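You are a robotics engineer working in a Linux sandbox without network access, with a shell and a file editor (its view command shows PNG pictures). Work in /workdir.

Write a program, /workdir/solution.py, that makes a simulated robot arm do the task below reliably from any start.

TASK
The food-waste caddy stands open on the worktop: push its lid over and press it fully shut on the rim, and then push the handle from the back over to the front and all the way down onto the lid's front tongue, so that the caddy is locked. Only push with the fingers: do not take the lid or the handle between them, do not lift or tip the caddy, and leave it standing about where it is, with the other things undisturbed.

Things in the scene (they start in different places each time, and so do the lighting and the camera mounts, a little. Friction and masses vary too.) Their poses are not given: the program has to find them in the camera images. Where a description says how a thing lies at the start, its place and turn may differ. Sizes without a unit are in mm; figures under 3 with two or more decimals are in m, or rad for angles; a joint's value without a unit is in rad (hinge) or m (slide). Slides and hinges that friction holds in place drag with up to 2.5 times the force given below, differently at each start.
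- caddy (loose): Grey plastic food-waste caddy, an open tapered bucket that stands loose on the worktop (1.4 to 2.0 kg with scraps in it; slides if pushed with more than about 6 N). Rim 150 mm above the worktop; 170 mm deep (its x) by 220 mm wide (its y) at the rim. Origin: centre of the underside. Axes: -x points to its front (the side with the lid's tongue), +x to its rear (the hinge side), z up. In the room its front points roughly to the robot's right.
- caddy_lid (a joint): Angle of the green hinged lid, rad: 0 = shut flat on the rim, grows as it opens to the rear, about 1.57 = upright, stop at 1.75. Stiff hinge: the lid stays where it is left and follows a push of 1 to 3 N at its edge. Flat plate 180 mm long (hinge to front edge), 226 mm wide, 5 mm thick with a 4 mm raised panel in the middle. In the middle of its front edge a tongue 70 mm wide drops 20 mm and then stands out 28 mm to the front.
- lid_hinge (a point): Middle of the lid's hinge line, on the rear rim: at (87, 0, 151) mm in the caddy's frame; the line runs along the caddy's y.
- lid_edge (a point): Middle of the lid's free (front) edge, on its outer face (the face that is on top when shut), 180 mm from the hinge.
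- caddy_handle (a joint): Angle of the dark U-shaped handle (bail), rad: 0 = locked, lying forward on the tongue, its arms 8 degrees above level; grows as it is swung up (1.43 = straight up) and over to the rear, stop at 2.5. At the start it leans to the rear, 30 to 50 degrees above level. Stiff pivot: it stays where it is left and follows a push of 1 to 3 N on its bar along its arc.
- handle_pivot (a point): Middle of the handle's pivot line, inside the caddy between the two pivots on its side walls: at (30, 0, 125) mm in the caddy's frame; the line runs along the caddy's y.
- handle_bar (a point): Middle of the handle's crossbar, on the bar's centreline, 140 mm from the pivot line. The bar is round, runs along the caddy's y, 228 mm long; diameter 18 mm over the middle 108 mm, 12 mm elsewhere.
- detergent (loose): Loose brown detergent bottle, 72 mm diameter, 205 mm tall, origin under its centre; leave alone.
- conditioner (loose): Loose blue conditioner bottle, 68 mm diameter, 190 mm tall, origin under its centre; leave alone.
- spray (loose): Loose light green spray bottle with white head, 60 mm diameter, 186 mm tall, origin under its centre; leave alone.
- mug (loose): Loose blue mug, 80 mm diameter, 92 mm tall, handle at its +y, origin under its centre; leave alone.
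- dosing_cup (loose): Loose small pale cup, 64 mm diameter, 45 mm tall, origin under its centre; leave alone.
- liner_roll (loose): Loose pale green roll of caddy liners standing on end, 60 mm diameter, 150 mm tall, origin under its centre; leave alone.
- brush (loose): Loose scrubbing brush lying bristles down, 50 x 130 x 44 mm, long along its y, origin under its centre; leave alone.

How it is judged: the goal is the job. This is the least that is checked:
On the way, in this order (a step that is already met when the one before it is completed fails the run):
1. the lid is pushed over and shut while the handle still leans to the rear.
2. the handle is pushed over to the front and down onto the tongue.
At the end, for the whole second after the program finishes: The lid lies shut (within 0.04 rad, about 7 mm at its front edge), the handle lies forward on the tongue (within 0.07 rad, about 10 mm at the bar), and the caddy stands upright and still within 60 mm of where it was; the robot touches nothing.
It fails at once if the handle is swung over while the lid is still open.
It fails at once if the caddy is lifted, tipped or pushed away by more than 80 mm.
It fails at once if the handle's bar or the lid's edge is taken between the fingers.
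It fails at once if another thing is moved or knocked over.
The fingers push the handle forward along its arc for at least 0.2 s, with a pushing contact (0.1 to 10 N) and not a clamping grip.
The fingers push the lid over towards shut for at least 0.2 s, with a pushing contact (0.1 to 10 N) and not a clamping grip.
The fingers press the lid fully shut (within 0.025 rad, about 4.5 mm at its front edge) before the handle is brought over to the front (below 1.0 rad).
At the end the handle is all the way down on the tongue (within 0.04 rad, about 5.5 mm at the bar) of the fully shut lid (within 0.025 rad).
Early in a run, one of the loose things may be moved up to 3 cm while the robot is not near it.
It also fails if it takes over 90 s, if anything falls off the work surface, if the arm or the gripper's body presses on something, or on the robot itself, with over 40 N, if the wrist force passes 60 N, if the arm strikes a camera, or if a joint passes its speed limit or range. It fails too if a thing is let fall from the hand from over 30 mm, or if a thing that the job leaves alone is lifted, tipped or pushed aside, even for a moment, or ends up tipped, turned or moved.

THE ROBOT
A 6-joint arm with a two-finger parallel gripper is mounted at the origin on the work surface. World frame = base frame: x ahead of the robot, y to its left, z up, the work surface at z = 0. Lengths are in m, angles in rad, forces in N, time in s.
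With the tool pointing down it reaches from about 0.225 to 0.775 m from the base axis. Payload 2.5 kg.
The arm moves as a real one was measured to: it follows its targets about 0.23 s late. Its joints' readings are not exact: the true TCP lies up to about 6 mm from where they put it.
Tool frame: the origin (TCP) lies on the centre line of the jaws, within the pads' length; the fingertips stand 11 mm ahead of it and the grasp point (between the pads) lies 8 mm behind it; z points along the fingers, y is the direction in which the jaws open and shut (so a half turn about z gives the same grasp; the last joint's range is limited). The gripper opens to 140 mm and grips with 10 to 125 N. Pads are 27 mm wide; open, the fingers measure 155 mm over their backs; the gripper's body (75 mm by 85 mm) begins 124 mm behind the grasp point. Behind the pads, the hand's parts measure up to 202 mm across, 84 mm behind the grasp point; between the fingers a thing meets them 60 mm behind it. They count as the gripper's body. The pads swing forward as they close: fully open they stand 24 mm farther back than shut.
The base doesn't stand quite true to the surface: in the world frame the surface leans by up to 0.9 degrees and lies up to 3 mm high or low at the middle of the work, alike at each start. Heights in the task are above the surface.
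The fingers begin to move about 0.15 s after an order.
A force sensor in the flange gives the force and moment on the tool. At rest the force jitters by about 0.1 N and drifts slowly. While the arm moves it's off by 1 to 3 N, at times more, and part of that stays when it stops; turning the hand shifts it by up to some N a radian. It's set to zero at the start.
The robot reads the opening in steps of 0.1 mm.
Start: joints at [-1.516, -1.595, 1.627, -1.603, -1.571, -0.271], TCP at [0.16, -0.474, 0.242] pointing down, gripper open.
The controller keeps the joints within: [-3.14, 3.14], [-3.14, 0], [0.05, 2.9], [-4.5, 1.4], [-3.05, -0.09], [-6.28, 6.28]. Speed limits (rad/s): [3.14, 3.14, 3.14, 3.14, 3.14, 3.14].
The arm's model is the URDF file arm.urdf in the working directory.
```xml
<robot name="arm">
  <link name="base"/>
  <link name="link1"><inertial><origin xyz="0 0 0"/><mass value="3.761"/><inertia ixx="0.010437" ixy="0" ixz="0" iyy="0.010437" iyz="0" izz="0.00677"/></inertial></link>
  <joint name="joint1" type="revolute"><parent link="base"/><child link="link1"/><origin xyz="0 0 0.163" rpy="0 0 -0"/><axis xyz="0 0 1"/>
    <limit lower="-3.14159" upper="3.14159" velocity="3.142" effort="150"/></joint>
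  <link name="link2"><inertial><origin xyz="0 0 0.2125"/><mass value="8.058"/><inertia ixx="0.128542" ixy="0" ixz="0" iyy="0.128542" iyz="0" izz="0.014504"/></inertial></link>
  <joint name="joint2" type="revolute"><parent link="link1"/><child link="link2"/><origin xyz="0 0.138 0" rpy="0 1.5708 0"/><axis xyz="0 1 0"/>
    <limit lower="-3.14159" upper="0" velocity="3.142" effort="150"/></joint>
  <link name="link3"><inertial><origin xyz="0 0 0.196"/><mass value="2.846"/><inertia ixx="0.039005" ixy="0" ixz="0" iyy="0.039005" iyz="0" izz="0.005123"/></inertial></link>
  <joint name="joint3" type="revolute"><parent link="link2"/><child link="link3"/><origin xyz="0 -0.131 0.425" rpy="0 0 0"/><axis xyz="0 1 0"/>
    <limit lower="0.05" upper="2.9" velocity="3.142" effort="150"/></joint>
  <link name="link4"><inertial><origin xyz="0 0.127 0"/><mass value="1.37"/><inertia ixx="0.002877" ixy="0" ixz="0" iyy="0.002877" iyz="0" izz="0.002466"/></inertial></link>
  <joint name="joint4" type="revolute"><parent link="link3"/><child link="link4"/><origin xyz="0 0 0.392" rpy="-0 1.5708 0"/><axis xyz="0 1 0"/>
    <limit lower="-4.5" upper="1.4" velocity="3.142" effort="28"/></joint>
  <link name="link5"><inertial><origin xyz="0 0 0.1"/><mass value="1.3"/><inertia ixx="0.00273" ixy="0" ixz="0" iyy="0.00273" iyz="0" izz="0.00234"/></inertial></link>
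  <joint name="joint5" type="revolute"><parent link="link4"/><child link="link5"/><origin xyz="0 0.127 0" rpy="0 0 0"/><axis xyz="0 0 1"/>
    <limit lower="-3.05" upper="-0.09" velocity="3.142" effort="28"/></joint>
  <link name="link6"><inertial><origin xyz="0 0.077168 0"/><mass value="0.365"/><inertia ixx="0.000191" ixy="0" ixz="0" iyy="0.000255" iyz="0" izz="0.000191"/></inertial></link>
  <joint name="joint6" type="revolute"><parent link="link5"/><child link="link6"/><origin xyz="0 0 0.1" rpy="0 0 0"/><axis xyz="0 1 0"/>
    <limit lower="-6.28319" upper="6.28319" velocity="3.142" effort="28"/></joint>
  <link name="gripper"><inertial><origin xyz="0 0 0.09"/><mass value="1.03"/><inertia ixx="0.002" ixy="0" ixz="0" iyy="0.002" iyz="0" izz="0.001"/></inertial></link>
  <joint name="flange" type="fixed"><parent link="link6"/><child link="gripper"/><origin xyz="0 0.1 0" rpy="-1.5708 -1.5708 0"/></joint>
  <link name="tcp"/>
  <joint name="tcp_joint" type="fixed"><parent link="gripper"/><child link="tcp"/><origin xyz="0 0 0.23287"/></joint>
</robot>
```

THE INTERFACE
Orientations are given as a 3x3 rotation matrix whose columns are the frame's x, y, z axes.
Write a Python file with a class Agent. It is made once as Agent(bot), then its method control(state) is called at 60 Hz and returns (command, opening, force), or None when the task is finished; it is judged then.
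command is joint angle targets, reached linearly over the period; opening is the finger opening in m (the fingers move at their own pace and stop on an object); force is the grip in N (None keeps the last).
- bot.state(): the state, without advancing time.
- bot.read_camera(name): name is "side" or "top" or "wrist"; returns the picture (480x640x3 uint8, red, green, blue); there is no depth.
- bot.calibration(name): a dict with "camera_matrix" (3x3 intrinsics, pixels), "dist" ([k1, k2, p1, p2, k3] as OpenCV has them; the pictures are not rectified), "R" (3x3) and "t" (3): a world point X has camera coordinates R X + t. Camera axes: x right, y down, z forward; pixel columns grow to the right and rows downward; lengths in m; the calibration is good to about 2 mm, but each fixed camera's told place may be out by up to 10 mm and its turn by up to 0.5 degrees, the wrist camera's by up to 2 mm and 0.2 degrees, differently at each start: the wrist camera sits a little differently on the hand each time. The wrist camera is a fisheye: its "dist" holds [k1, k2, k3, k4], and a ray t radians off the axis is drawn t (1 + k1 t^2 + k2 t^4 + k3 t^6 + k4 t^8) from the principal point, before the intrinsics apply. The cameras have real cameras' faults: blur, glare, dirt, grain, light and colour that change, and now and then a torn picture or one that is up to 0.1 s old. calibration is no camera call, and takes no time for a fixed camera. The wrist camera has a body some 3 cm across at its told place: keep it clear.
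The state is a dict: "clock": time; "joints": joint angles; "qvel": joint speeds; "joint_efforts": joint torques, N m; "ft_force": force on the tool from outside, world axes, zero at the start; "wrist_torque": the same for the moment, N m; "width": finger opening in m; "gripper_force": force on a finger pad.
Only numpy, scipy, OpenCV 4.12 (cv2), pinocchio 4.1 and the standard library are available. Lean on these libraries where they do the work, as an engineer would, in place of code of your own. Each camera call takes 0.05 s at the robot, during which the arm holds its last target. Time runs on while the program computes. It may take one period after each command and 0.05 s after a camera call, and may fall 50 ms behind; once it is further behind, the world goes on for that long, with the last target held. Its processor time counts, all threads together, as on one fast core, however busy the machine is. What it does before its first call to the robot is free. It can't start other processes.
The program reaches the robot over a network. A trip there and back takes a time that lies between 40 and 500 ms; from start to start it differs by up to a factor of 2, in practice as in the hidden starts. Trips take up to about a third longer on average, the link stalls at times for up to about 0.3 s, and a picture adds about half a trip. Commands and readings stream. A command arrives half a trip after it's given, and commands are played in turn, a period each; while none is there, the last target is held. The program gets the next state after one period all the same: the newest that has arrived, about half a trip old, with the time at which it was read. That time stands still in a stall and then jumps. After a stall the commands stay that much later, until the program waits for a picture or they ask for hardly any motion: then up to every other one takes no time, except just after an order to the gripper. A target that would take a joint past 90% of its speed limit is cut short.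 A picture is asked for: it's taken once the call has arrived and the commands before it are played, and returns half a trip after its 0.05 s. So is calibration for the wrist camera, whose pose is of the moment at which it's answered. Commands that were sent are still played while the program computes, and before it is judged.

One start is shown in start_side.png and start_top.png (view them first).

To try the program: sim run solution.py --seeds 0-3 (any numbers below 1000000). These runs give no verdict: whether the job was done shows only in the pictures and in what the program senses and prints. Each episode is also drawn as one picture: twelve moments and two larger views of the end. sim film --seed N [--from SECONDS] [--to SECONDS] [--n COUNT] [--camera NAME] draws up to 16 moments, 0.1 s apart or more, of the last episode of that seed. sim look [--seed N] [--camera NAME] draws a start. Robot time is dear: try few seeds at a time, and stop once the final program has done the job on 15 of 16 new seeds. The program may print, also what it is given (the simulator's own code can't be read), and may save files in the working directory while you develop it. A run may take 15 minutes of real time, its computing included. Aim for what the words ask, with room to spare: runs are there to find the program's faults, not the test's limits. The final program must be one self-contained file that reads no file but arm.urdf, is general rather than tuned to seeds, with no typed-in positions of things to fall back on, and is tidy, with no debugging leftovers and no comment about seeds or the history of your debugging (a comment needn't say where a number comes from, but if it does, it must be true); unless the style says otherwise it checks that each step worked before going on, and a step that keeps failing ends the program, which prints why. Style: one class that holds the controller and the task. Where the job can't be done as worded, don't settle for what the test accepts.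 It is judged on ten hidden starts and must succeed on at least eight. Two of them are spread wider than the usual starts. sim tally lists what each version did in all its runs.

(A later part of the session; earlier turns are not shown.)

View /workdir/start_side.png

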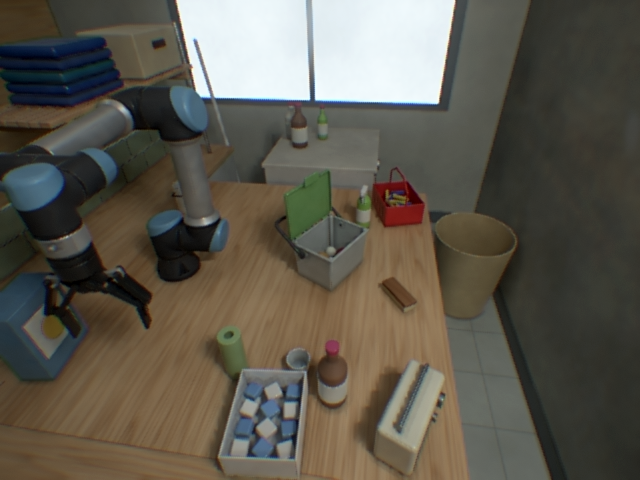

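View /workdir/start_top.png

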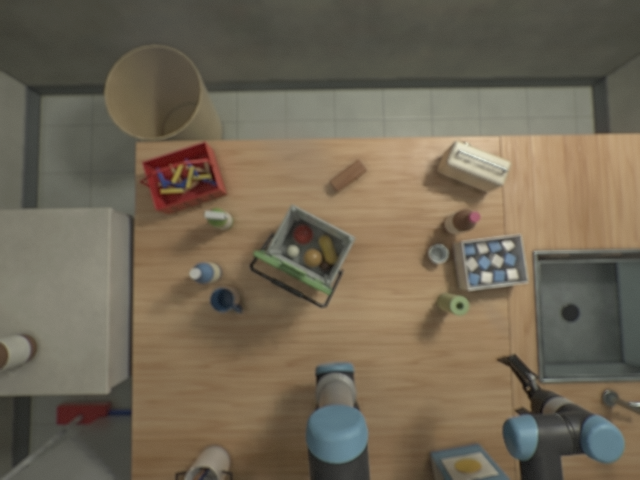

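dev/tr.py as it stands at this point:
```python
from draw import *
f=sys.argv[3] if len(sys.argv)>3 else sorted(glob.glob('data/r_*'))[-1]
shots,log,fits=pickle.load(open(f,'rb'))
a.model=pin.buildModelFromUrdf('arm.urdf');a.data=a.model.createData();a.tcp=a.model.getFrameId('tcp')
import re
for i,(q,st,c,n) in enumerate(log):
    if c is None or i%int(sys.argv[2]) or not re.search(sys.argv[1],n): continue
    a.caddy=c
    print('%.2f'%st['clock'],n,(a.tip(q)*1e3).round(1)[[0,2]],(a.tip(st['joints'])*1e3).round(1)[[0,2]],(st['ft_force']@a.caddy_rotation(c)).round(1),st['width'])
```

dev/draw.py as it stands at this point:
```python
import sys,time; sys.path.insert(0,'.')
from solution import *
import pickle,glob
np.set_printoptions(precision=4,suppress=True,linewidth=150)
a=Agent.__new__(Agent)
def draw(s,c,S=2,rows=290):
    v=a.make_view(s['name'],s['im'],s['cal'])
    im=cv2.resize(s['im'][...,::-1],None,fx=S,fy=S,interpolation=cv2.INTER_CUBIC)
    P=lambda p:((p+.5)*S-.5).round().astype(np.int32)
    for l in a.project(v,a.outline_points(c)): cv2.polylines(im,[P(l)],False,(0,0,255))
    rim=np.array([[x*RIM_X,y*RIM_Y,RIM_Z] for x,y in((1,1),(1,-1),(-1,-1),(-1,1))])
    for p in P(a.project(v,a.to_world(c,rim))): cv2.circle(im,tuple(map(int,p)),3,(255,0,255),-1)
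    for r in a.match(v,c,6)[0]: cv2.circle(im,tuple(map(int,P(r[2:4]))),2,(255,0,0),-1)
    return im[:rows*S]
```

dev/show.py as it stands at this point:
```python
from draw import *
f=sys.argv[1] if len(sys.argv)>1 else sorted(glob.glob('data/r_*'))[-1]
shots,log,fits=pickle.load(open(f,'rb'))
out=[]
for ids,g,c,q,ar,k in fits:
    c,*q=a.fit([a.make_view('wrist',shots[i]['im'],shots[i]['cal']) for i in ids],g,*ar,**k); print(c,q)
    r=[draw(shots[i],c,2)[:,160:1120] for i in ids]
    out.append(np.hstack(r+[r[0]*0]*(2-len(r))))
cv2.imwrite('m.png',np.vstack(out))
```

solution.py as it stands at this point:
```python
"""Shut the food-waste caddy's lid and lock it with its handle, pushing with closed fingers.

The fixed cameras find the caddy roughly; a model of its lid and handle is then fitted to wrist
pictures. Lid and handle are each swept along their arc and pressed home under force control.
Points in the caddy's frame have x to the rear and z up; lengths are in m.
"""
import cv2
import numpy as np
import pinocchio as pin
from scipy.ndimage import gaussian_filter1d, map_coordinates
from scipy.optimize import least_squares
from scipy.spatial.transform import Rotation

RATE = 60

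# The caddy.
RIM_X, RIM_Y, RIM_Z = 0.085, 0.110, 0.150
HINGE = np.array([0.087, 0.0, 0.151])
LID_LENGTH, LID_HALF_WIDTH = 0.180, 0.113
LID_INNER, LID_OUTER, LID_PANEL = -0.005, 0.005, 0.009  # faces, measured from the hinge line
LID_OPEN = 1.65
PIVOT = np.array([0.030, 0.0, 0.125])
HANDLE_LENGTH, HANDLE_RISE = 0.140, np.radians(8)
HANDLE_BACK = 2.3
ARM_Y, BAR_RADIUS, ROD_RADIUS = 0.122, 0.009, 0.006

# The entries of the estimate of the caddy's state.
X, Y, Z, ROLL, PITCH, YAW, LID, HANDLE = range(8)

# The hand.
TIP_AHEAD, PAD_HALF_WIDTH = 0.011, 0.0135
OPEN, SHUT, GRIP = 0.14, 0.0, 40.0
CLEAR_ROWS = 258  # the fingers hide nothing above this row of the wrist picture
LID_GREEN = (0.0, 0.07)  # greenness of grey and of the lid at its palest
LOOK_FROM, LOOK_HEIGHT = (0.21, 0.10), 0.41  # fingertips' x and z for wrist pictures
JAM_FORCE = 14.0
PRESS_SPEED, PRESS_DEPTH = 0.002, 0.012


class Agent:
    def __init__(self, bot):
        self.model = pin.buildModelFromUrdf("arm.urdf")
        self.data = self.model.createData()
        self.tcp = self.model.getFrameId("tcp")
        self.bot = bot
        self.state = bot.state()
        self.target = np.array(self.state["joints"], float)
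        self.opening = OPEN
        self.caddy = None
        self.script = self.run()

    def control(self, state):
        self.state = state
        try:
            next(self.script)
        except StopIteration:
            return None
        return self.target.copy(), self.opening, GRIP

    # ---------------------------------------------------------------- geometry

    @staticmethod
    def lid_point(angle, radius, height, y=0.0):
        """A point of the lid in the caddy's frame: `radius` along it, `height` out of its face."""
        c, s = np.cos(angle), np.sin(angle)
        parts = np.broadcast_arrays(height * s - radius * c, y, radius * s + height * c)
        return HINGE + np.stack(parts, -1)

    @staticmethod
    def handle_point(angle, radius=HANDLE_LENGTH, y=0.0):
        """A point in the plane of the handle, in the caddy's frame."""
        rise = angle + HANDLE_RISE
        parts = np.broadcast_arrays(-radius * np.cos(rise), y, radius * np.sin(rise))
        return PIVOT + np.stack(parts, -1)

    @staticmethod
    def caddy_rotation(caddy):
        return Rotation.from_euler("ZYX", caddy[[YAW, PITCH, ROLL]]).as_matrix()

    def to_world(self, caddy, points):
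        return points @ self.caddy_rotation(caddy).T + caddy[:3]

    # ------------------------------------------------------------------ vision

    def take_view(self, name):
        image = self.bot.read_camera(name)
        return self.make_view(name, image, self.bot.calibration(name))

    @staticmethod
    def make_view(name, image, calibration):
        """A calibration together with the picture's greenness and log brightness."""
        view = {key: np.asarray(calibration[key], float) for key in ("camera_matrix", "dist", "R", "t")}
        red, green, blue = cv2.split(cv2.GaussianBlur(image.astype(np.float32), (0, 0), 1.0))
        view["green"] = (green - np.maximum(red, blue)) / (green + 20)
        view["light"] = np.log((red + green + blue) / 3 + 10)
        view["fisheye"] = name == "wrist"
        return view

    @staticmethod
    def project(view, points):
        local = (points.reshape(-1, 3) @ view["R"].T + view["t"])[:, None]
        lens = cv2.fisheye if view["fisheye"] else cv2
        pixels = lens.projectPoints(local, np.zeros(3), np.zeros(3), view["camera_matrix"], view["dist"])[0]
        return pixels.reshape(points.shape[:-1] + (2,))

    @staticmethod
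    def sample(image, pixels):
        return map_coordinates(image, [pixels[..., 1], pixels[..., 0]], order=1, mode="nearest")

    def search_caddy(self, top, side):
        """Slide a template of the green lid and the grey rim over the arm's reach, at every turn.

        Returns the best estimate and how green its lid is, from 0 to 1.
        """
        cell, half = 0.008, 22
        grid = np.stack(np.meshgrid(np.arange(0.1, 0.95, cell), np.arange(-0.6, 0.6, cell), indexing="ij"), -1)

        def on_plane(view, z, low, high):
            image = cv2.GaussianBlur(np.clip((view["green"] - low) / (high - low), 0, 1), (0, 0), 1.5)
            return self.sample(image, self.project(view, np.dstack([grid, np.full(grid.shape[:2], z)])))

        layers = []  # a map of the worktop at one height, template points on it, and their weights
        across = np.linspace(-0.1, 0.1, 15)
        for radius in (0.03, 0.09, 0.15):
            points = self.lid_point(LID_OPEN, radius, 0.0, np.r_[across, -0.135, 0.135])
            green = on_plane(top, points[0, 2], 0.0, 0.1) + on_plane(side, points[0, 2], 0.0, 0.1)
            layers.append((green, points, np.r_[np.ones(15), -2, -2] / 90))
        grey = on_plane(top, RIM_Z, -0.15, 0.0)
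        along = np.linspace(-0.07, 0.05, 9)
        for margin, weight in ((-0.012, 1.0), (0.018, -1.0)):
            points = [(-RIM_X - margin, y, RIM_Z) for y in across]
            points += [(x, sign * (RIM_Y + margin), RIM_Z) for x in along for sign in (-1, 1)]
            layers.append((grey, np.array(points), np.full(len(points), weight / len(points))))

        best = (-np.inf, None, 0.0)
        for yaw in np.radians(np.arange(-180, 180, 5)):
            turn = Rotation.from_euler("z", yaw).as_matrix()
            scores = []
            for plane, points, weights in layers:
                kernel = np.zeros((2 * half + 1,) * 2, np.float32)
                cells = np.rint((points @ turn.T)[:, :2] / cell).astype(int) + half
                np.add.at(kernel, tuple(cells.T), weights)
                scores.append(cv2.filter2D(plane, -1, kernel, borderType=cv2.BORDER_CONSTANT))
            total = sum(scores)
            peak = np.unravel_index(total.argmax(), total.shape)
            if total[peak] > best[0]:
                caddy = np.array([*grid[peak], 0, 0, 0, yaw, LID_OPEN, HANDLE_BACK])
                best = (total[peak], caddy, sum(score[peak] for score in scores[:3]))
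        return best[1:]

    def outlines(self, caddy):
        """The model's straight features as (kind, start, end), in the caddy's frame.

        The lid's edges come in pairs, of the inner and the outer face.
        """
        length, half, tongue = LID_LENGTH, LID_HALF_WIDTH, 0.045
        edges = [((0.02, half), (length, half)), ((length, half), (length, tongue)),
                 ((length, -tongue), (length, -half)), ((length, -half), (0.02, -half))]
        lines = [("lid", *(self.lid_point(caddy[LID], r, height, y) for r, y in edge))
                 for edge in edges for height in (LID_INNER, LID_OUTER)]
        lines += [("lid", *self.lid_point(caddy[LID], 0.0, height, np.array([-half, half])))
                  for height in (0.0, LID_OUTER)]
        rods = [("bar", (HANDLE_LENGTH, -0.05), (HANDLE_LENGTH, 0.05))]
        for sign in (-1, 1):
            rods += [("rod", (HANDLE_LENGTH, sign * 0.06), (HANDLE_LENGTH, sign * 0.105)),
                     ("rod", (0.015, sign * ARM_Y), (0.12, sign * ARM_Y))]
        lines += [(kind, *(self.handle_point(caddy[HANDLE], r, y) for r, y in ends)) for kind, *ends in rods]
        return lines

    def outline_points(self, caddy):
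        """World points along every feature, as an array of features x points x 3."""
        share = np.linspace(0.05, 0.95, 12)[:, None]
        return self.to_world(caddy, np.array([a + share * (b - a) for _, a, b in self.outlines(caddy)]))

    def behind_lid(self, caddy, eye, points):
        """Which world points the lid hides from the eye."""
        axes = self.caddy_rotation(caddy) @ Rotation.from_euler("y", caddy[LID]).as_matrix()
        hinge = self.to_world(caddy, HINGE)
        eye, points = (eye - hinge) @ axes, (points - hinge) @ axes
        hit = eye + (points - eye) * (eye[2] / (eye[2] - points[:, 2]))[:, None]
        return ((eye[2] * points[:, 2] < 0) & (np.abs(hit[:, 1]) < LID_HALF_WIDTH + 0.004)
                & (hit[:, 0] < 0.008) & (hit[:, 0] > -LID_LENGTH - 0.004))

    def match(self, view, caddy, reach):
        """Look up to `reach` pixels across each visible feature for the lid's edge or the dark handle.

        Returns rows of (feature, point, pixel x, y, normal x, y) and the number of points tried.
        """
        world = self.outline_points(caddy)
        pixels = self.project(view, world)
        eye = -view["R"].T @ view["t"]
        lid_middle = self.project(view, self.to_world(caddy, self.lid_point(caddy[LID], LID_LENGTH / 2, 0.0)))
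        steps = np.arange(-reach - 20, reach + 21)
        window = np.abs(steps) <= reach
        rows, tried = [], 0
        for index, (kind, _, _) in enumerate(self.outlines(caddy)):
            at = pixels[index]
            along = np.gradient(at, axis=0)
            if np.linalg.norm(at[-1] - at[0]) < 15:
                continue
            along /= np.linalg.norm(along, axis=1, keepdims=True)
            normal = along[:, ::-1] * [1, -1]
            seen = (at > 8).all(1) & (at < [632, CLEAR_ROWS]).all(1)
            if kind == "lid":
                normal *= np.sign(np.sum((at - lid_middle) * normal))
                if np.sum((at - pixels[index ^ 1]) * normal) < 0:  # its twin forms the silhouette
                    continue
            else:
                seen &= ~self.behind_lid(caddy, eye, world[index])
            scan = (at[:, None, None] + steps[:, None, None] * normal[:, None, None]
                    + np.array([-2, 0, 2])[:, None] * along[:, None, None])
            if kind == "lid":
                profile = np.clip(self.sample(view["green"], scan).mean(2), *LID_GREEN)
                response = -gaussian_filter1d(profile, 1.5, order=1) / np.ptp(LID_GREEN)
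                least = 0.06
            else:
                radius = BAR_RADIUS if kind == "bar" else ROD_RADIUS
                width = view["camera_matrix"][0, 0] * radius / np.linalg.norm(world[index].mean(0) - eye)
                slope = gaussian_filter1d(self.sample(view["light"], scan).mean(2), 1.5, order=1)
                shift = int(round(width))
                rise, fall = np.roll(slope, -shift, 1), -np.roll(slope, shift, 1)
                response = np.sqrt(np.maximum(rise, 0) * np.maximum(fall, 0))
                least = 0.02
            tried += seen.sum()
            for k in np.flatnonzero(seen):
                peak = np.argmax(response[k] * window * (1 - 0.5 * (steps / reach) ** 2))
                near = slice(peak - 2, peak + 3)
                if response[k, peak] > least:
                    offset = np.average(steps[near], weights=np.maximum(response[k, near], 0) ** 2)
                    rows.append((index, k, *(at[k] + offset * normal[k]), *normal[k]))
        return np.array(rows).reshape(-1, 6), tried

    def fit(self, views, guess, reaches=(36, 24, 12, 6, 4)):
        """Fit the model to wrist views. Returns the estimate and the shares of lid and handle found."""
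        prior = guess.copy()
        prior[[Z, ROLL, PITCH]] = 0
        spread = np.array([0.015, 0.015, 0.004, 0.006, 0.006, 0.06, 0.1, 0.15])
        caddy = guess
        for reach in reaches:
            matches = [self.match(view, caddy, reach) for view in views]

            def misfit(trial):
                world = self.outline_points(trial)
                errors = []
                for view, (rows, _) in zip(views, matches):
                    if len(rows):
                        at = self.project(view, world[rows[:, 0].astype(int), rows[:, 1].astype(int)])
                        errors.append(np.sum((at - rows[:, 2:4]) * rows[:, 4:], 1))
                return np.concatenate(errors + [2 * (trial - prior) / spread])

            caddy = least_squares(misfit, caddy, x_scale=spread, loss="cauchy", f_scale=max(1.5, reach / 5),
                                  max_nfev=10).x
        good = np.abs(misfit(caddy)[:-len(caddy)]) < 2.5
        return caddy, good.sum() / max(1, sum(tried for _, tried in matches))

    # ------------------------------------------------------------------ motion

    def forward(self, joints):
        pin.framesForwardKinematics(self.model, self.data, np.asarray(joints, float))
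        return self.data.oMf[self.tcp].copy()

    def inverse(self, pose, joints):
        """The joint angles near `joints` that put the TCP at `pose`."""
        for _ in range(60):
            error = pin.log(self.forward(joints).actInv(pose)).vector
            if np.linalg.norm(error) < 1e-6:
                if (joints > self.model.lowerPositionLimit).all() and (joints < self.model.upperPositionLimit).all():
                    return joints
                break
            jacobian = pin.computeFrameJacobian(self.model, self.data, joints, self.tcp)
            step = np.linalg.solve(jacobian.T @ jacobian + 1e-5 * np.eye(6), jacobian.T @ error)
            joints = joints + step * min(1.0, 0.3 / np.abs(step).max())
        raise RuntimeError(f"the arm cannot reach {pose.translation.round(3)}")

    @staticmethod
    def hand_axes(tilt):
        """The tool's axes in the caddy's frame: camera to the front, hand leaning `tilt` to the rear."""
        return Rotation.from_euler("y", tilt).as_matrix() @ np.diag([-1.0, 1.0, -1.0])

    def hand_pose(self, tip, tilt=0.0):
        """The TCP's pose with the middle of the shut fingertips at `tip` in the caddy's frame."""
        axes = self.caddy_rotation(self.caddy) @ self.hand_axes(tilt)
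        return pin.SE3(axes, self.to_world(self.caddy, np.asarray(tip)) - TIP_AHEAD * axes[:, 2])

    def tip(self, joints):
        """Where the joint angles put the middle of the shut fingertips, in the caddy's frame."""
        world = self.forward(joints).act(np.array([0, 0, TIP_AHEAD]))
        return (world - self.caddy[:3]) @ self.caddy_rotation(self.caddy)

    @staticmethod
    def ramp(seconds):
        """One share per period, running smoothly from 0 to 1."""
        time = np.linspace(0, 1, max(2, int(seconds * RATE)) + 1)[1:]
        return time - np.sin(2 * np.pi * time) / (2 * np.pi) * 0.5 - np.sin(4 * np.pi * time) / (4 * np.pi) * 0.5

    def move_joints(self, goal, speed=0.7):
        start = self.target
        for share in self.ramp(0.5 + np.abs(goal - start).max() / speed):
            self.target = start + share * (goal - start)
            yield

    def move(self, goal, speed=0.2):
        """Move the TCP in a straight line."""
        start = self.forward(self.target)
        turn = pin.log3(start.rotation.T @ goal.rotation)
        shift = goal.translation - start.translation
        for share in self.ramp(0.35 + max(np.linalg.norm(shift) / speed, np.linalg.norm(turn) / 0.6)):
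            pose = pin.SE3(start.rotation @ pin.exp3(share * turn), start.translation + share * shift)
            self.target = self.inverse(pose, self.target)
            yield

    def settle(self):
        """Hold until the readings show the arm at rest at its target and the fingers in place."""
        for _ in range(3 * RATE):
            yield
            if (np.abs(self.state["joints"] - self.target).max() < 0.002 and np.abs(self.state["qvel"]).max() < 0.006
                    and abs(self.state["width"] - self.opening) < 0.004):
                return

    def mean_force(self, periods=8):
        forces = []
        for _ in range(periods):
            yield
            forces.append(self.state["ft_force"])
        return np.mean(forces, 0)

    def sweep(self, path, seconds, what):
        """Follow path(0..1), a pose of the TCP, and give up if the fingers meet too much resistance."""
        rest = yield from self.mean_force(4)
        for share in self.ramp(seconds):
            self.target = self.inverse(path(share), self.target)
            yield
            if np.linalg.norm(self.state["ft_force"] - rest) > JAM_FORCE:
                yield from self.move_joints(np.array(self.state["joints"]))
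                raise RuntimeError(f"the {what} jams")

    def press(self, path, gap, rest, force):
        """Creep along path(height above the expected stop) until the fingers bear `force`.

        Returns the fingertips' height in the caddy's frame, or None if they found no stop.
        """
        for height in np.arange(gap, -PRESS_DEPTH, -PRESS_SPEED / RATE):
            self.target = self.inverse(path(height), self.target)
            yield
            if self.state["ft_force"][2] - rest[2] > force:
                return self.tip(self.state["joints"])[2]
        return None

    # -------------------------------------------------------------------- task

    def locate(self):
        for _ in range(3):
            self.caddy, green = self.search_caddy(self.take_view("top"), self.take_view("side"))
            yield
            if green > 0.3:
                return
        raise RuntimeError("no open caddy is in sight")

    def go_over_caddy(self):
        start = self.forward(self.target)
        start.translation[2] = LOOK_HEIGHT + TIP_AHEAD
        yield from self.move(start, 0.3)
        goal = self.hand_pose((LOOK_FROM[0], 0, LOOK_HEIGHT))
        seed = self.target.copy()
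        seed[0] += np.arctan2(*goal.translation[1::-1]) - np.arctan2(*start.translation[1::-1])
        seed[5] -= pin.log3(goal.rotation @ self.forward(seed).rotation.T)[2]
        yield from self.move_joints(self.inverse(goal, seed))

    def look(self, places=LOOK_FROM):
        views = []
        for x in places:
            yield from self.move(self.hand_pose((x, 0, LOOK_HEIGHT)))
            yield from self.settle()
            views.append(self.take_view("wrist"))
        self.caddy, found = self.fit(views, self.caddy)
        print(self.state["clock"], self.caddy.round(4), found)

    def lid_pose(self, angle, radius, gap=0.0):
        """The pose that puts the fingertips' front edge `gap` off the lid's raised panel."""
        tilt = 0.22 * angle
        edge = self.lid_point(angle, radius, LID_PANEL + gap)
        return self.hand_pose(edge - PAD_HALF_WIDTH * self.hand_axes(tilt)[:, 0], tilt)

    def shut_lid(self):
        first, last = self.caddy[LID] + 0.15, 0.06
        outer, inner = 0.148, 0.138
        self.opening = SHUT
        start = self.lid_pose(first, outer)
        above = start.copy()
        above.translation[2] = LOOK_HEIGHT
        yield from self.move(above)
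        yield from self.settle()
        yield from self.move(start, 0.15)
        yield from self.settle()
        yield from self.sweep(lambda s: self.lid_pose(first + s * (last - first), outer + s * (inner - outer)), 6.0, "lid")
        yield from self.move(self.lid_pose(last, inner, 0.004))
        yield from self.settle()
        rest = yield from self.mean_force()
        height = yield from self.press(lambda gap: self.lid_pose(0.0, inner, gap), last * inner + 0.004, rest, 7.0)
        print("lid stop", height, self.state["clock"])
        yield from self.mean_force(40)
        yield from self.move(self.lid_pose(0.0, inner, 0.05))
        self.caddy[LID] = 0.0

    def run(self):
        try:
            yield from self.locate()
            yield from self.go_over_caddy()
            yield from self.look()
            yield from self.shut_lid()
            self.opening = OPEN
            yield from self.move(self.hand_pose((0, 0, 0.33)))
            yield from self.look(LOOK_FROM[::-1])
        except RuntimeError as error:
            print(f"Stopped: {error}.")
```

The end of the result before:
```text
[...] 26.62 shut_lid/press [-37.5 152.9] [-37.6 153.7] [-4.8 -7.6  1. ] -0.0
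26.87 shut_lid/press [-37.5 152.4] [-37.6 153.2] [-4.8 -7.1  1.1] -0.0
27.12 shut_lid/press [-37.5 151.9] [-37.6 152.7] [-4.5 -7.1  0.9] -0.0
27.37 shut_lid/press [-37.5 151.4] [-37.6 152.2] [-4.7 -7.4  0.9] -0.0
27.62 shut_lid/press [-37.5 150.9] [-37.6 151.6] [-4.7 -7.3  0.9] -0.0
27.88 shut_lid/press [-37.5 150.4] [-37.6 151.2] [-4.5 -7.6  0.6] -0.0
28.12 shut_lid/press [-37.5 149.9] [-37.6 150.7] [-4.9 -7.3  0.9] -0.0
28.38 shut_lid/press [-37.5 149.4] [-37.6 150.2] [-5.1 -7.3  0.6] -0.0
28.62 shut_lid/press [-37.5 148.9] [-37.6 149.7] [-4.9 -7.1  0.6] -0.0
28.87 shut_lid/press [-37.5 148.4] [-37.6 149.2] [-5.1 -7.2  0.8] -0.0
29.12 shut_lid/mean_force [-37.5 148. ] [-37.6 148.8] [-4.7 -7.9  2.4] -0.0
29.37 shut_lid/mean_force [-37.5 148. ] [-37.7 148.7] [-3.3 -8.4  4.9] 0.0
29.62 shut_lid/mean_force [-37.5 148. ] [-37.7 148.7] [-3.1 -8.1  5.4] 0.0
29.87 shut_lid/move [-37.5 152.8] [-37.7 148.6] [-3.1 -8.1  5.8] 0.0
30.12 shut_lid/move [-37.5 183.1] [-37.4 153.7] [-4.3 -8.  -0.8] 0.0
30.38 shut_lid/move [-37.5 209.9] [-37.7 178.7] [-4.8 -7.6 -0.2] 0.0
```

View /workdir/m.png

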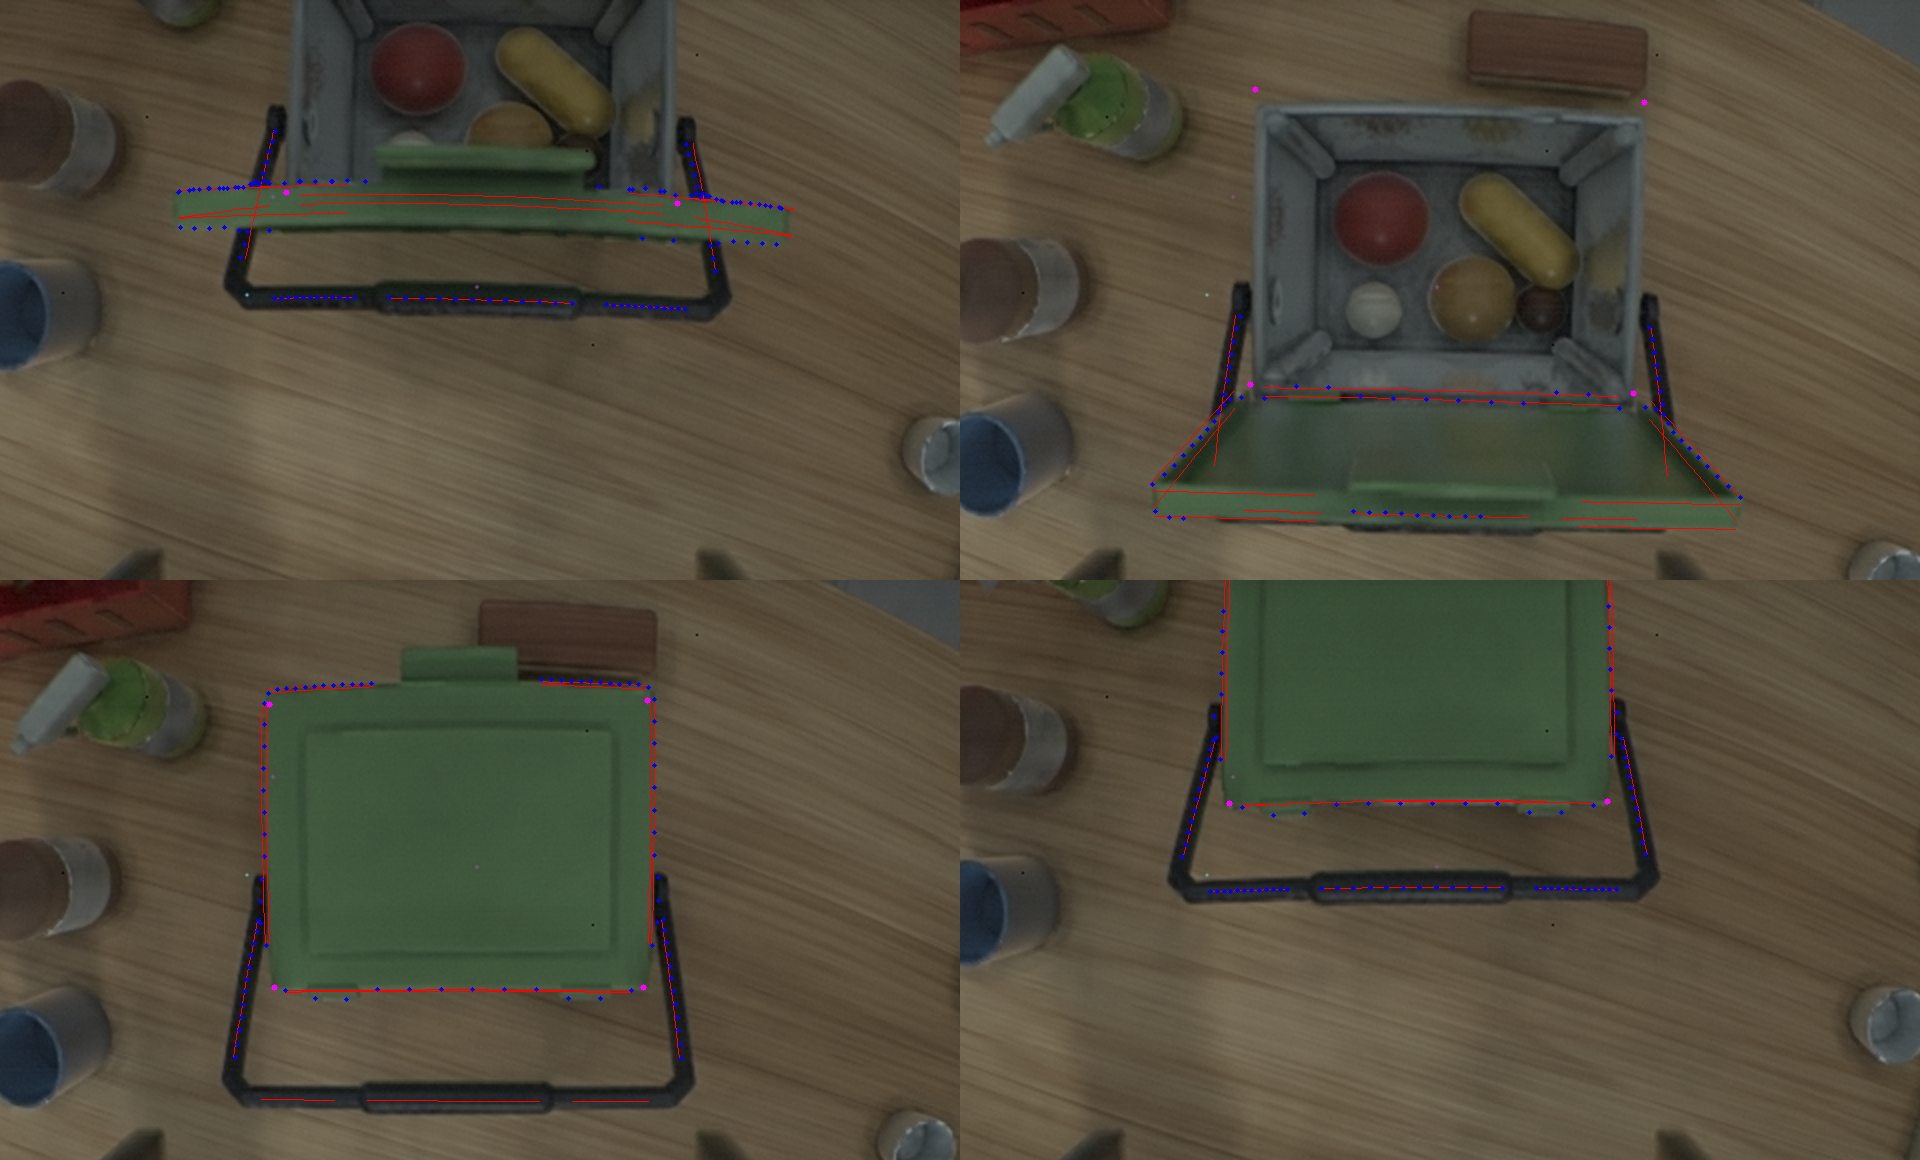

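```bash
cd /workdir; python3 dev/tr.py shut_lid 2 | awk '$1>28.7 && $1<30.1'; cat > dev/cal.py <<'EOF'
from draw import *
import solution as S
names=['LID_HALF_WIDTH','LID_LENGTH','LID_INNER','LID_OUTER','ARM_Y','LID_REAR']
sets=[]
for f in sorted(glob.glob('data/r_*')):
    shots,log,fits=pickle.load(open(f,'rb'))
    for ids,g,c,q,ar,k in fits:
        if len(ids)>1: sets.append(([a.make_view('wrist',shots[i]['im'],shots[i]['cal']) for i in ids],g))
o,l=pickle.load(open(glob.glob('data/p_*')[0],'rb'))
sets.append(([a.make_view(s['name'],s['im'],s['cal']) for s in o[3:6]],np.array([0.54,0.048,0,0,0,2.618,1.65,2.3])))
sp=np.array([.02,.02,.02,.005,.005,.1,.2,.2])
for it in range(3):
    C=[a.fit(v,g)[0] for v,g in sets]
    M=[[a.match(v,c,7)[0] for v in vs] for (vs,g),c in zip(sets,C)]
    g0=np.array([getattr(S,n) for n in names])
    def res(x):
        for n,v in zip(names,x): setattr(S,n,v)
        e=[(x[:6]-g0)/.005]
        for j,((vs,g),ms) in enumerate(zip(sets,M)):
            c=x[6+8*j:14+8*j]; w=a.outline_points(c); e.append(c[3:5]/.004)
            if C[j][6]<.1: e.append(c[6:7]/.002)
            for v,r in zip(vs,ms):
                e.append(((a.project(v,w[r[:,0].astype(int),r[:,1].astype(int)])-r[:,2:4])*r[:,4:]).sum(1))
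        return np.concatenate(e)
    r=least_squares(res,np.r_[g0,np.concatenate(C)],loss='cauchy',x_scale=np.r_[[.003]*6,np.tile(sp,len(C))],max_nfev=15); e=res(r.x)
    print(dict(zip(names,r.x[:6].round(4).tolist())),np.median(abs(e)))
print(r.x[6:].reshape(-1,8))
EOF
sed -i 's/self.lid_point(caddy\[LID\], 0.0, height, np.array/self.lid_point(caddy[LID], LID_REAR, height, np.array/; s/^LID_OPEN = 1.65/LID_OPEN = 1.65\nLID_REAR = 0.0/; s/LID_PANEL = -0.005,/LID_PANEL = -0.008,/' solution.py; python3 dev/cal.py
```

```text
28.71 shut_lid/press [-37.5 148.8] [-37.6 149.5] [-4.9 -7.4  0.5] -0.0
28.73 shut_lid/press [-37.5 148.7] [-37.6 149.5] [-4.7 -7.4  0.7] -0.0
28.77 shut_lid/press [-37.5 148.6] [-37.6 149.4] [-5.2 -7.2  1. ] -0.0
28.81 shut_lid/press [-37.5 148.6] [-37.6 149.3] [-5.  -6.9  0.9] -0.0
28.84 shut_lid/press [-37.5 148.5] [-37.6 149.3] [-4.9 -7.3  1. ] -0.0
28.87 shut_lid/press [-37.5 148.4] [-37.6 149.2] [-5.1 -7.2  0.8] -0.0
28.91 shut_lid/press [-37.5 148.4] [-37.6 149.1] [-4.8 -7.2  0.8] -0.0
28.94 shut_lid/press [-37.5 148.3] [-37.7 149. ] [-5.2 -7.2  0.9] -0.0
28.98 shut_lid/press [-37.5 148.2] [-37.7 149. ] [-5.1 -7.4  1. ] -0.0
29.00 shut_lid/press [-37.5 148.2] [-37.6 149. ] [-5.1 -7.5  1. ] -0.0
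29.04 shut_lid/press [-37.5 148.1] [-37.7 148.9] [-5.1 -7.4  0.8] -0.0
29.07 shut_lid/press [-37.5 148. ] [-37.7 148.8] [-5.3 -7.7  1.4] -0.0
29.11 shut_lid/mean_force [-37.5 148. ] [-37.7 148.8] [-4.7 -7.7  2.1] -0.0
29.14 shut_lid/mean_force [-37.5 148. ] [-37.7 148.8] [-4.4 -7.6  2.5] -0.0
29.18 shut_lid/mean_force [-37.5 148. ] [-37.7 148.8] [-3.9 -7.8  3.3] 0.0
29.21 shut_lid/mean_force [-37.5 148. ] [-37.7 148.7] [-4.3 -7.8  3.6] 0.0
29.24 shut_lid/mean_force [-37.5 148. ] [-37.7 148.7] [-4.2 -8.2  3.8] 0.0
29.27 shut_lid/mean_force [-37.5 148. ] [-37.7 148.7] [-3.6 -7.7  4.4] 0.0
29.31 shut_lid/mean_force [-37.5 148. ] [-37.7 148.7] [-3.5 -7.8  4.9] 0.0
29.33 shut_lid/mean_force [-37.5 148. ] [-37.7 148.7] [-3.6 -7.6  4.7] 0.0
29.37 shut_lid/mean_force [-37.5 148. ] [-37.7 148.7] [-3.3 -8.4  4.9] 0.0
29.40 shut_lid/mean_force [-37.5 148. ] [-37.7 148.7] [-3.3 -8.1  5. ] 0.0
29.43 shut_lid/mean_force [-37.5 148. ] [-37.7 148.7] [-3.6 -8.1  5.2] 0.0
29.47 shut_lid/mean_force [-37.5 148. ] [-37.7 148.6] [-3.2 -8.   5.2] 0.0
29.50 shut_lid/mean_force [-37.5 148. ] [-37.7 148.7] [-3.2 -8.   5.4] 0.0
29.54 shut_lid/mean_force [-37.5 148. ] [-37.7 148.7] [-3.3 -7.8  5.7] 0.0
29.57 shut_lid/mean_force [-37.5 148. ] [-37.7 148.6] [-3.2 -7.9  5.6] 0.0
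29.61 shut_lid/mean_force [-37.5 148. ] [-37.7 148.7] [-3.2 -8.   5.8] 0.0
29.64 shut_lid/mean_force [-37.5 148. ] [-37.7 148.6] [-3.1 -8.2  5.4] 0.0
29.68 shut_lid/mean_force [-37.5 148. ] [-37.7 148.6] [-3.1 -7.9  5.3] 0.0
29.71 shut_lid/mean_force [-37.5 148. ] [-37.7 148.7] [-3.3 -8.   5.7] 0.0
29.74 shut_lid/mean_force [-37.5 148. ] [-37.7 148.6] [-3.1 -8.2  5.5] 0.0
29.77 shut_lid/move [-37.5 148. ] [-37.7 148.6] [-2.8 -8.3  5.6] 0.0
29.80 shut_lid/move [-37.5 148.5] [-37.7 148.6] [-3.1 -7.9  5.7] 0.0
29.83 shut_lid/move [-37.5 149.9] [-37.7 148.7] [-3.  -8.3  5.6] 0.0
29.87 shut_lid/move [-37.5 152.8] [-37.7 148.6] [-3.1 -8.1  5.8] 0.0
29.90 shut_lid/move [-37.5 156.8] [-37.7 148.6] [-3.2 -8.1  5.6] 0.0
29.94 shut_lid/move [-37.5 161.6] [-37.7 148.7] [-3.4 -8.1  5.2] 0.0
29.97 shut_lid/move [-37.5 166.5] [-37.7 148.7] [-4.  -7.9  3.8] 0.0
30.00 shut_lid/move [-37.5 171. ] [-37.6 148.9] [-5.1 -7.6 -0.1] 0.0
30.03 shut_lid/move [-37.5 174.9] [-37.5 149.3] [-4.2 -7.7 -1. ] 0.0
30.07 shut_lid/move [-37.5 178.2] [-37.4 150.6] [-4.4 -7.3 -0.4] 0.0
{'LID_HALF_WIDTH': 0.1104, 'LID_LENGTH': 0.1764, 'LID_INNER': -0.0063, 'LID_OUTER': 0.0098, 'ARM_Y': 0.1211, 'LID_REAR': -0.0033} 0.4799018267563444
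{'LID_HALF_WIDTH': 0.1106, 'LID_LENGTH': 0.1761, 'LID_INNER': -0.0064, 'LID_OUTER': 0.0107, 'ARM_Y': 0.1212, 'LID_REAR': -0.0035} 0.5163772463342554
{'LID_HALF_WIDTH': 0.1126, 'LID_LENGTH': 0.1792, 'LID_INNER': -0.0038, 'LID_OUTER': 0.0129, 'ARM_Y': 0.1221, 'LID_REAR': -0.0024} 0.4957949917621588
[[ 0.6374  0.1139  0.0095 -0.0205  0.0001 -2.8214  1.6218  2.2945]
 [ 0.6379  0.1097  0.0122  0.0005 -0.0002 -2.8227 -0.0661  2.2871]
 [ 0.5375  0.0529  0.0051 -0.0446 -0.0001  2.6196  1.6591  2.4545]]
```

```bash
cd /workdir; python3 - <<'EOF'
s=open('solution.py').read()
def rep(a,b):
    global s
    assert a in s,a
    s=s.replace(a,b)
rep("X, Y, Z, ROLL, PITCH, YAW, LID, HANDLE = range(8)","X, Y, Z, ROLL, PITCH, YAW, LID, HANDLE = range(8)")
i=s.index("    def fit(self"); j=s.index("    # ------------------------------------------------------------------ motion")
s=s[:i]+'''    def fit(self, views, guess):
        """Fit the model to wrist views. Returns the estimate and the shares of lid and handle found."""
        prior = np.append(guess, 0.0)  # the last unknown is how far blur swells the lid, in pixels
        prior[[ROLL, PITCH]] = 0
        spread = np.array([0.015, 0.015, 0.008, 0.005, 0.005, 0.06, 0.1, 0.15, 1.0])
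        is_lid = np.array([kind == "lid" for kind, _, _ in self.outlines(guess)])

        def offsets(unknowns):
            world = self.outline_points(unknowns)
            parts = []
            for view, (rows, _) in zip(views, matches):
                feature, point = rows[:, :2].T.astype(int)
                at = self.project(view, world)[feature, point]
                parts.append(np.sum((at - rows[:, 2:4]) * rows[:, 4:], 1) + unknowns[-1] * is_lid[feature])
            return np.concatenate(parts)

        def misfit(unknowns, scale):
            errors = offsets(unknowns) / scale
            robust = scale * np.sign(errors) * np.sqrt(np.log1p(errors ** 2))
            return np.concatenate([robust, 3 * (unknowns - prior) / spread])

        unknowns = prior
        for reach in (36, 24, 12, 6, 4):
            matches = [self.match(view, unknowns, reach) for view in views]
            unknowns = least_squares(misfit, unknowns, x_scale=spread, max_nfev=8, args=(max(1.5, reach / 4),)).x
        features = np.concatenate([rows[:, 0] for rows, _ in matches]).astype(int)
        found = np.bincount(features[np.abs(offsets(unknowns)) < 2.5], minlength=len(is_lid))
        tried = sum(count for _, count in matches)
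        return unknowns[:-1], *(found[part].sum() / max(1, tried[part].sum()) for part in (is_lid, ~is_lid))

'''+s[j:]
rep("rows, tried = [], 0","rows, tried = [], np.zeros(len(world), int)")
rep("tried += seen.sum()","tried[index] = seen.sum()")
rep("the number of points tried.","the points tried per feature.")
rep("return time - np.sin(2 * np.pi * time) / (2 * np.pi) * 0.5 - np.sin(4 * np.pi * time) / (4 * np.pi) * 0.5","return time ** 2 * (3 - 2 * time)")
rep("PRESS_SPEED, PRESS_DEPTH = 0.002, 0.012","PRESS_FORCE, PRESS_LEAD = 6.0, 0.0011\nPRESS_SPEEDS = (0.0005, 0.005)")
rep("        self.caddy = None\n","        self.caddy = None\n        self.lid_touch = None  # the world point at which the fingertips felt the shut lid\n")
i=s.index("    def press(self"); j=s.index("    # -------------------------------------------------------------------- task")
s=s[:i]+'''    def press(self, travel):
        """Lower the fingertips by up to `travel` until they meet a firm stop; returns whether they did.

        The target keeps only a little ahead of the readings, which bounds the force however late they come.
        """
        start = self.forward(self.target)
        yield from self.settle()
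        rest = yield from self.mean_force()
        height = self.forward(self.state["joints"]).translation[2]
        depth = 0.0
        while depth < travel:
            sunk = height - self.forward(self.state["joints"]).translation[2]
            depth += np.clip(sunk + PRESS_LEAD - depth, *np.divide(PRESS_SPEEDS, RATE))
            self.target = self.inverse(pin.SE3(start.rotation, start.translation - [0, 0, depth]), self.target)
            yield
            if self.state["ft_force"][2] - rest[2] > PRESS_FORCE:
                yield from self.mean_force(15)
                return True
        return False

'''+s[j:]
i=s.index("    def look(self"); 
s=s[:i]+'''    def look(self):
        """Take wrist pictures from above the caddy, the nearer place first, and update the estimate."""
        self.opening = OPEN
        here = self.tip(self.target)[0]
        views = []
        for x in sorted(LOOK_FROM, key=lambda x: abs(x - here)):
            yield from self.move(self.hand_pose((x, 0, LOOK_HEIGHT)))
            yield from self.settle()
            views.append(self.take_view("wrist"))
        self.caddy, lid_found, handle_found = self.fit(views, self.caddy)
        if self.lid_touch is not None:
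            touch = (self.lid_touch - self.caddy[:3]) @ self.caddy_rotation(self.caddy)
            print("touch", touch[2])
            self.caddy[Z] += touch[2] - HINGE[2] - LID_PANEL

    def come_down_to(self, pose):
        """Shut the fingers, travel level to above the pose and descend to it."""
        self.opening = SHUT
        above = pose.copy()
        above.translation[2] = self.forward(self.target).translation[2]
        yield from self.move(above)
        yield from self.move(pose, 0.15)
        yield from self.settle()

    def lid_pose(self, angle, radius):
        """The pose that lays the fingertips' front edge on the lid's raised panel."""
        tilt = 0.22 * angle
        edge = self.lid_point(angle, radius, LID_PANEL)
        return self.hand_pose(edge - PAD_HALF_WIDTH * self.hand_axes(tilt)[:, 0], tilt)

    def shut_lid(self):
        """Sweep the lid over and press it down.

        The fingertips slip a little towards the hinge, so that friction holds the caddy down.
        """
        first, last = self.caddy[LID] + 0.15, 0.05

        def path(share):
            return self.lid_pose(first + share * (last - first), 0.144 - 0.01 * share)

        yield from self.come_down_to(path(0))
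        yield from self.sweep(path, 1 + 2.3 * first, "lid")
        yield from self.rise(0.003)
        if (yield from self.press(0.03)):
            self.lid_touch = self.forward(self.state["joints"]).act(np.array([0, 0, TIP_AHEAD]))
        self.caddy[LID] = 0.0
        yield from self.rise(0.06)

    def rise(self, height):
        pose = self.forward(self.target)
        pose.translation[2] += height
        yield from self.move(pose)

    def raise_handle(self):
        """Push the bar up and over the top with the front of the fingers.

        They lean with the arc and slip along the bar's way, so that friction helps it on.
        """
        first = self.caddy[HANDLE] + 0.12
        lean = 0.45

        def path(share):
            angle = first + share * (HANDLE_OVER - first)
            tilt = np.interp(angle, (1.2, 2.3), (0.0, lean))
            overlap = 0.016 + 0.018 * (angle - 1.55) ** 2
            front, _, down = self.hand_axes(tilt).T
            tip = self.handle_point(angle) - (BAR_RADIUS + PAD_HALF_WIDTH) * front + overlap * down
            return self.hand_pose(tip, tilt)

        start = path(0)
        start.translation += 0.015 * self.caddy_rotation(self.caddy)[:, 0]
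        yield from self.come_down_to(start)
        yield from self.move(path(0), 0.05)
        yield from self.sweep(path, 1 + 2.3 * (first - HANDLE_OVER), "handle")
        self.caddy[HANDLE] = HANDLE_OVER
        clear = self.tip(self.target) + [0.01, 0, 0]
        yield from self.move(self.hand_pose(clear))
        yield from self.rise(0.055)

    def lower_handle(self):
        """Bring the bar down under the fingertips, which end ahead of it, clear of the lid's edge."""
        first, last = self.caddy[HANDLE] + 0.12, 0.06

        def path(share):
            angle = first + share * (last - first)
            tilt = 0.4 * (angle - last)
            front, _, down = self.hand_axes(tilt).T
            ahead = np.interp(angle, (0.0, HANDLE_OVER), (0.005, -0.002))
            return self.hand_pose(self.handle_point(angle) - BAR_RADIUS * down + ahead * front, tilt)

        yield from self.come_down_to(path(0))
        yield from self.sweep(path, 1 + 2.3 * first, "handle")
        yield from self.rise(0.002)
        pressed = yield from self.press(0.02)
        print("bar", pressed, self.tip(self.state["joints"]))
        self.caddy[HANDLE] = 0.0
        yield from self.rise(0.06)

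    def run(self):
        try:
            yield from self.locate()
            yield from self.go_over_caddy()
            yield from self.look()
            yield from self.shut_lid()
            yield from self.look()
            yield from self.raise_handle()
            yield from self.lower_handle()
            yield from self.look()
        except RuntimeError as error:
            print(f"Stopped: {error}.")
'''
rep("HANDLE_BACK = 2.3","HANDLE_BACK, HANDLE_OVER = 2.3, 0.8")
open('solution.py','w').write(s)
c=open('dev/cal.py').read()
EOF
python3 dev/show.py
cat > dev/cal.py <<'EOF'
from draw import *
import solution as S
names=['LID_INNER','LID_OUTER','ARM_Y','LID_REAR','LID_LENGTH']
sets=[]
for f in sorted(glob.glob('data/r_*')):
    shots,log,fits=pickle.load(open(f,'rb'))
    for ids,g,c,q,ar,k in fits:
        if len(ids)>1: sets.append(([a.make_view('wrist',shots[i]['im'],shots[i]['cal']) for i in ids],g))
sets=sets[-12:]
N=len(names)
sp=np.array([.02,.02,.02,.005,.005,.1,.2,.2,1])
for it in range(2):
    C=[np.append(a.fit(v,g)[0],0) for v,g in sets]
    M=[[a.match(v,c,7)[0] for v in vs] for (vs,g),c in zip(sets,C)]
    g0=np.array([getattr(S,n) for n in names])
    def res(x):
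        for n,v in zip(names,x): setattr(S,n,v)
        e=[(x[:N]-g0)/.003]
        for j,((vs,g),ms) in enumerate(zip(sets,M)):
            c=x[N+9*j:N+9+9*j]; w=a.outline_points(c); e.append(c[3:5]/.001); e.append(c[8:]/.5)
            if C[j][6]<.1: e.append(c[6:7]/.001)
            if C[j][7]<.1: e.append(c[7:8]/.001)
            for v,r in zip(vs,ms):
                d=((a.project(v,w[r[:,0].astype(int),r[:,1].astype(int)])-r[:,2:4])*r[:,4:]).sum(1)+c[8]*(r[:,0]<10)
                e.append(np.sign(d)*np.sqrt(np.log1p(d*d)))
        return np.concatenate(e)
    r=least_squares(res,np.r_[g0,np.concatenate(C)],x_scale=np.r_[[.003]*N,np.tile(sp,len(C))],max_nfev=12); e=res(r.x)
    print(dict(zip(names,r.x[:N].round(4).tolist())),np.median(abs(e)))
print(r.x[N:].reshape(-1,9))
EOF
python3 dev/cal.py
```

```text
[ 0.635   0.1101  0.008  -0.0013  0.0001 -2.8212  1.6338  2.2551] [np.float64(0.6818181818181818), np.float64(0.8947368421052632)]
[ 0.6368  0.1097  0.0118  0.      0.0001 -2.8224 -0.0253  2.2755] [np.float64(0.8863636363636364), np.float64(1.0)]
{'LID_INNER': -0.0073, 'LID_OUTER': 0.0097, 'ARM_Y': 0.1243, 'LID_REAR': -0.0008, 'LID_LENGTH': 0.1791} 0.5351880358716908
{'LID_INNER': -0.0054, 'LID_OUTER': 0.0115, 'ARM_Y': 0.1242, 'LID_REAR': 0.0004, 'LID_LENGTH': 0.1807} 0.4708207375519245
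[[ 0.6378  0.1104  0.0026 -0.0003  0.     -2.821   1.6219  2.2884  0.435 ]
 [ 0.636   0.1095  0.0041 -0.     -0.0001 -2.8217 -0.0001  2.2706  0.2044]]
```

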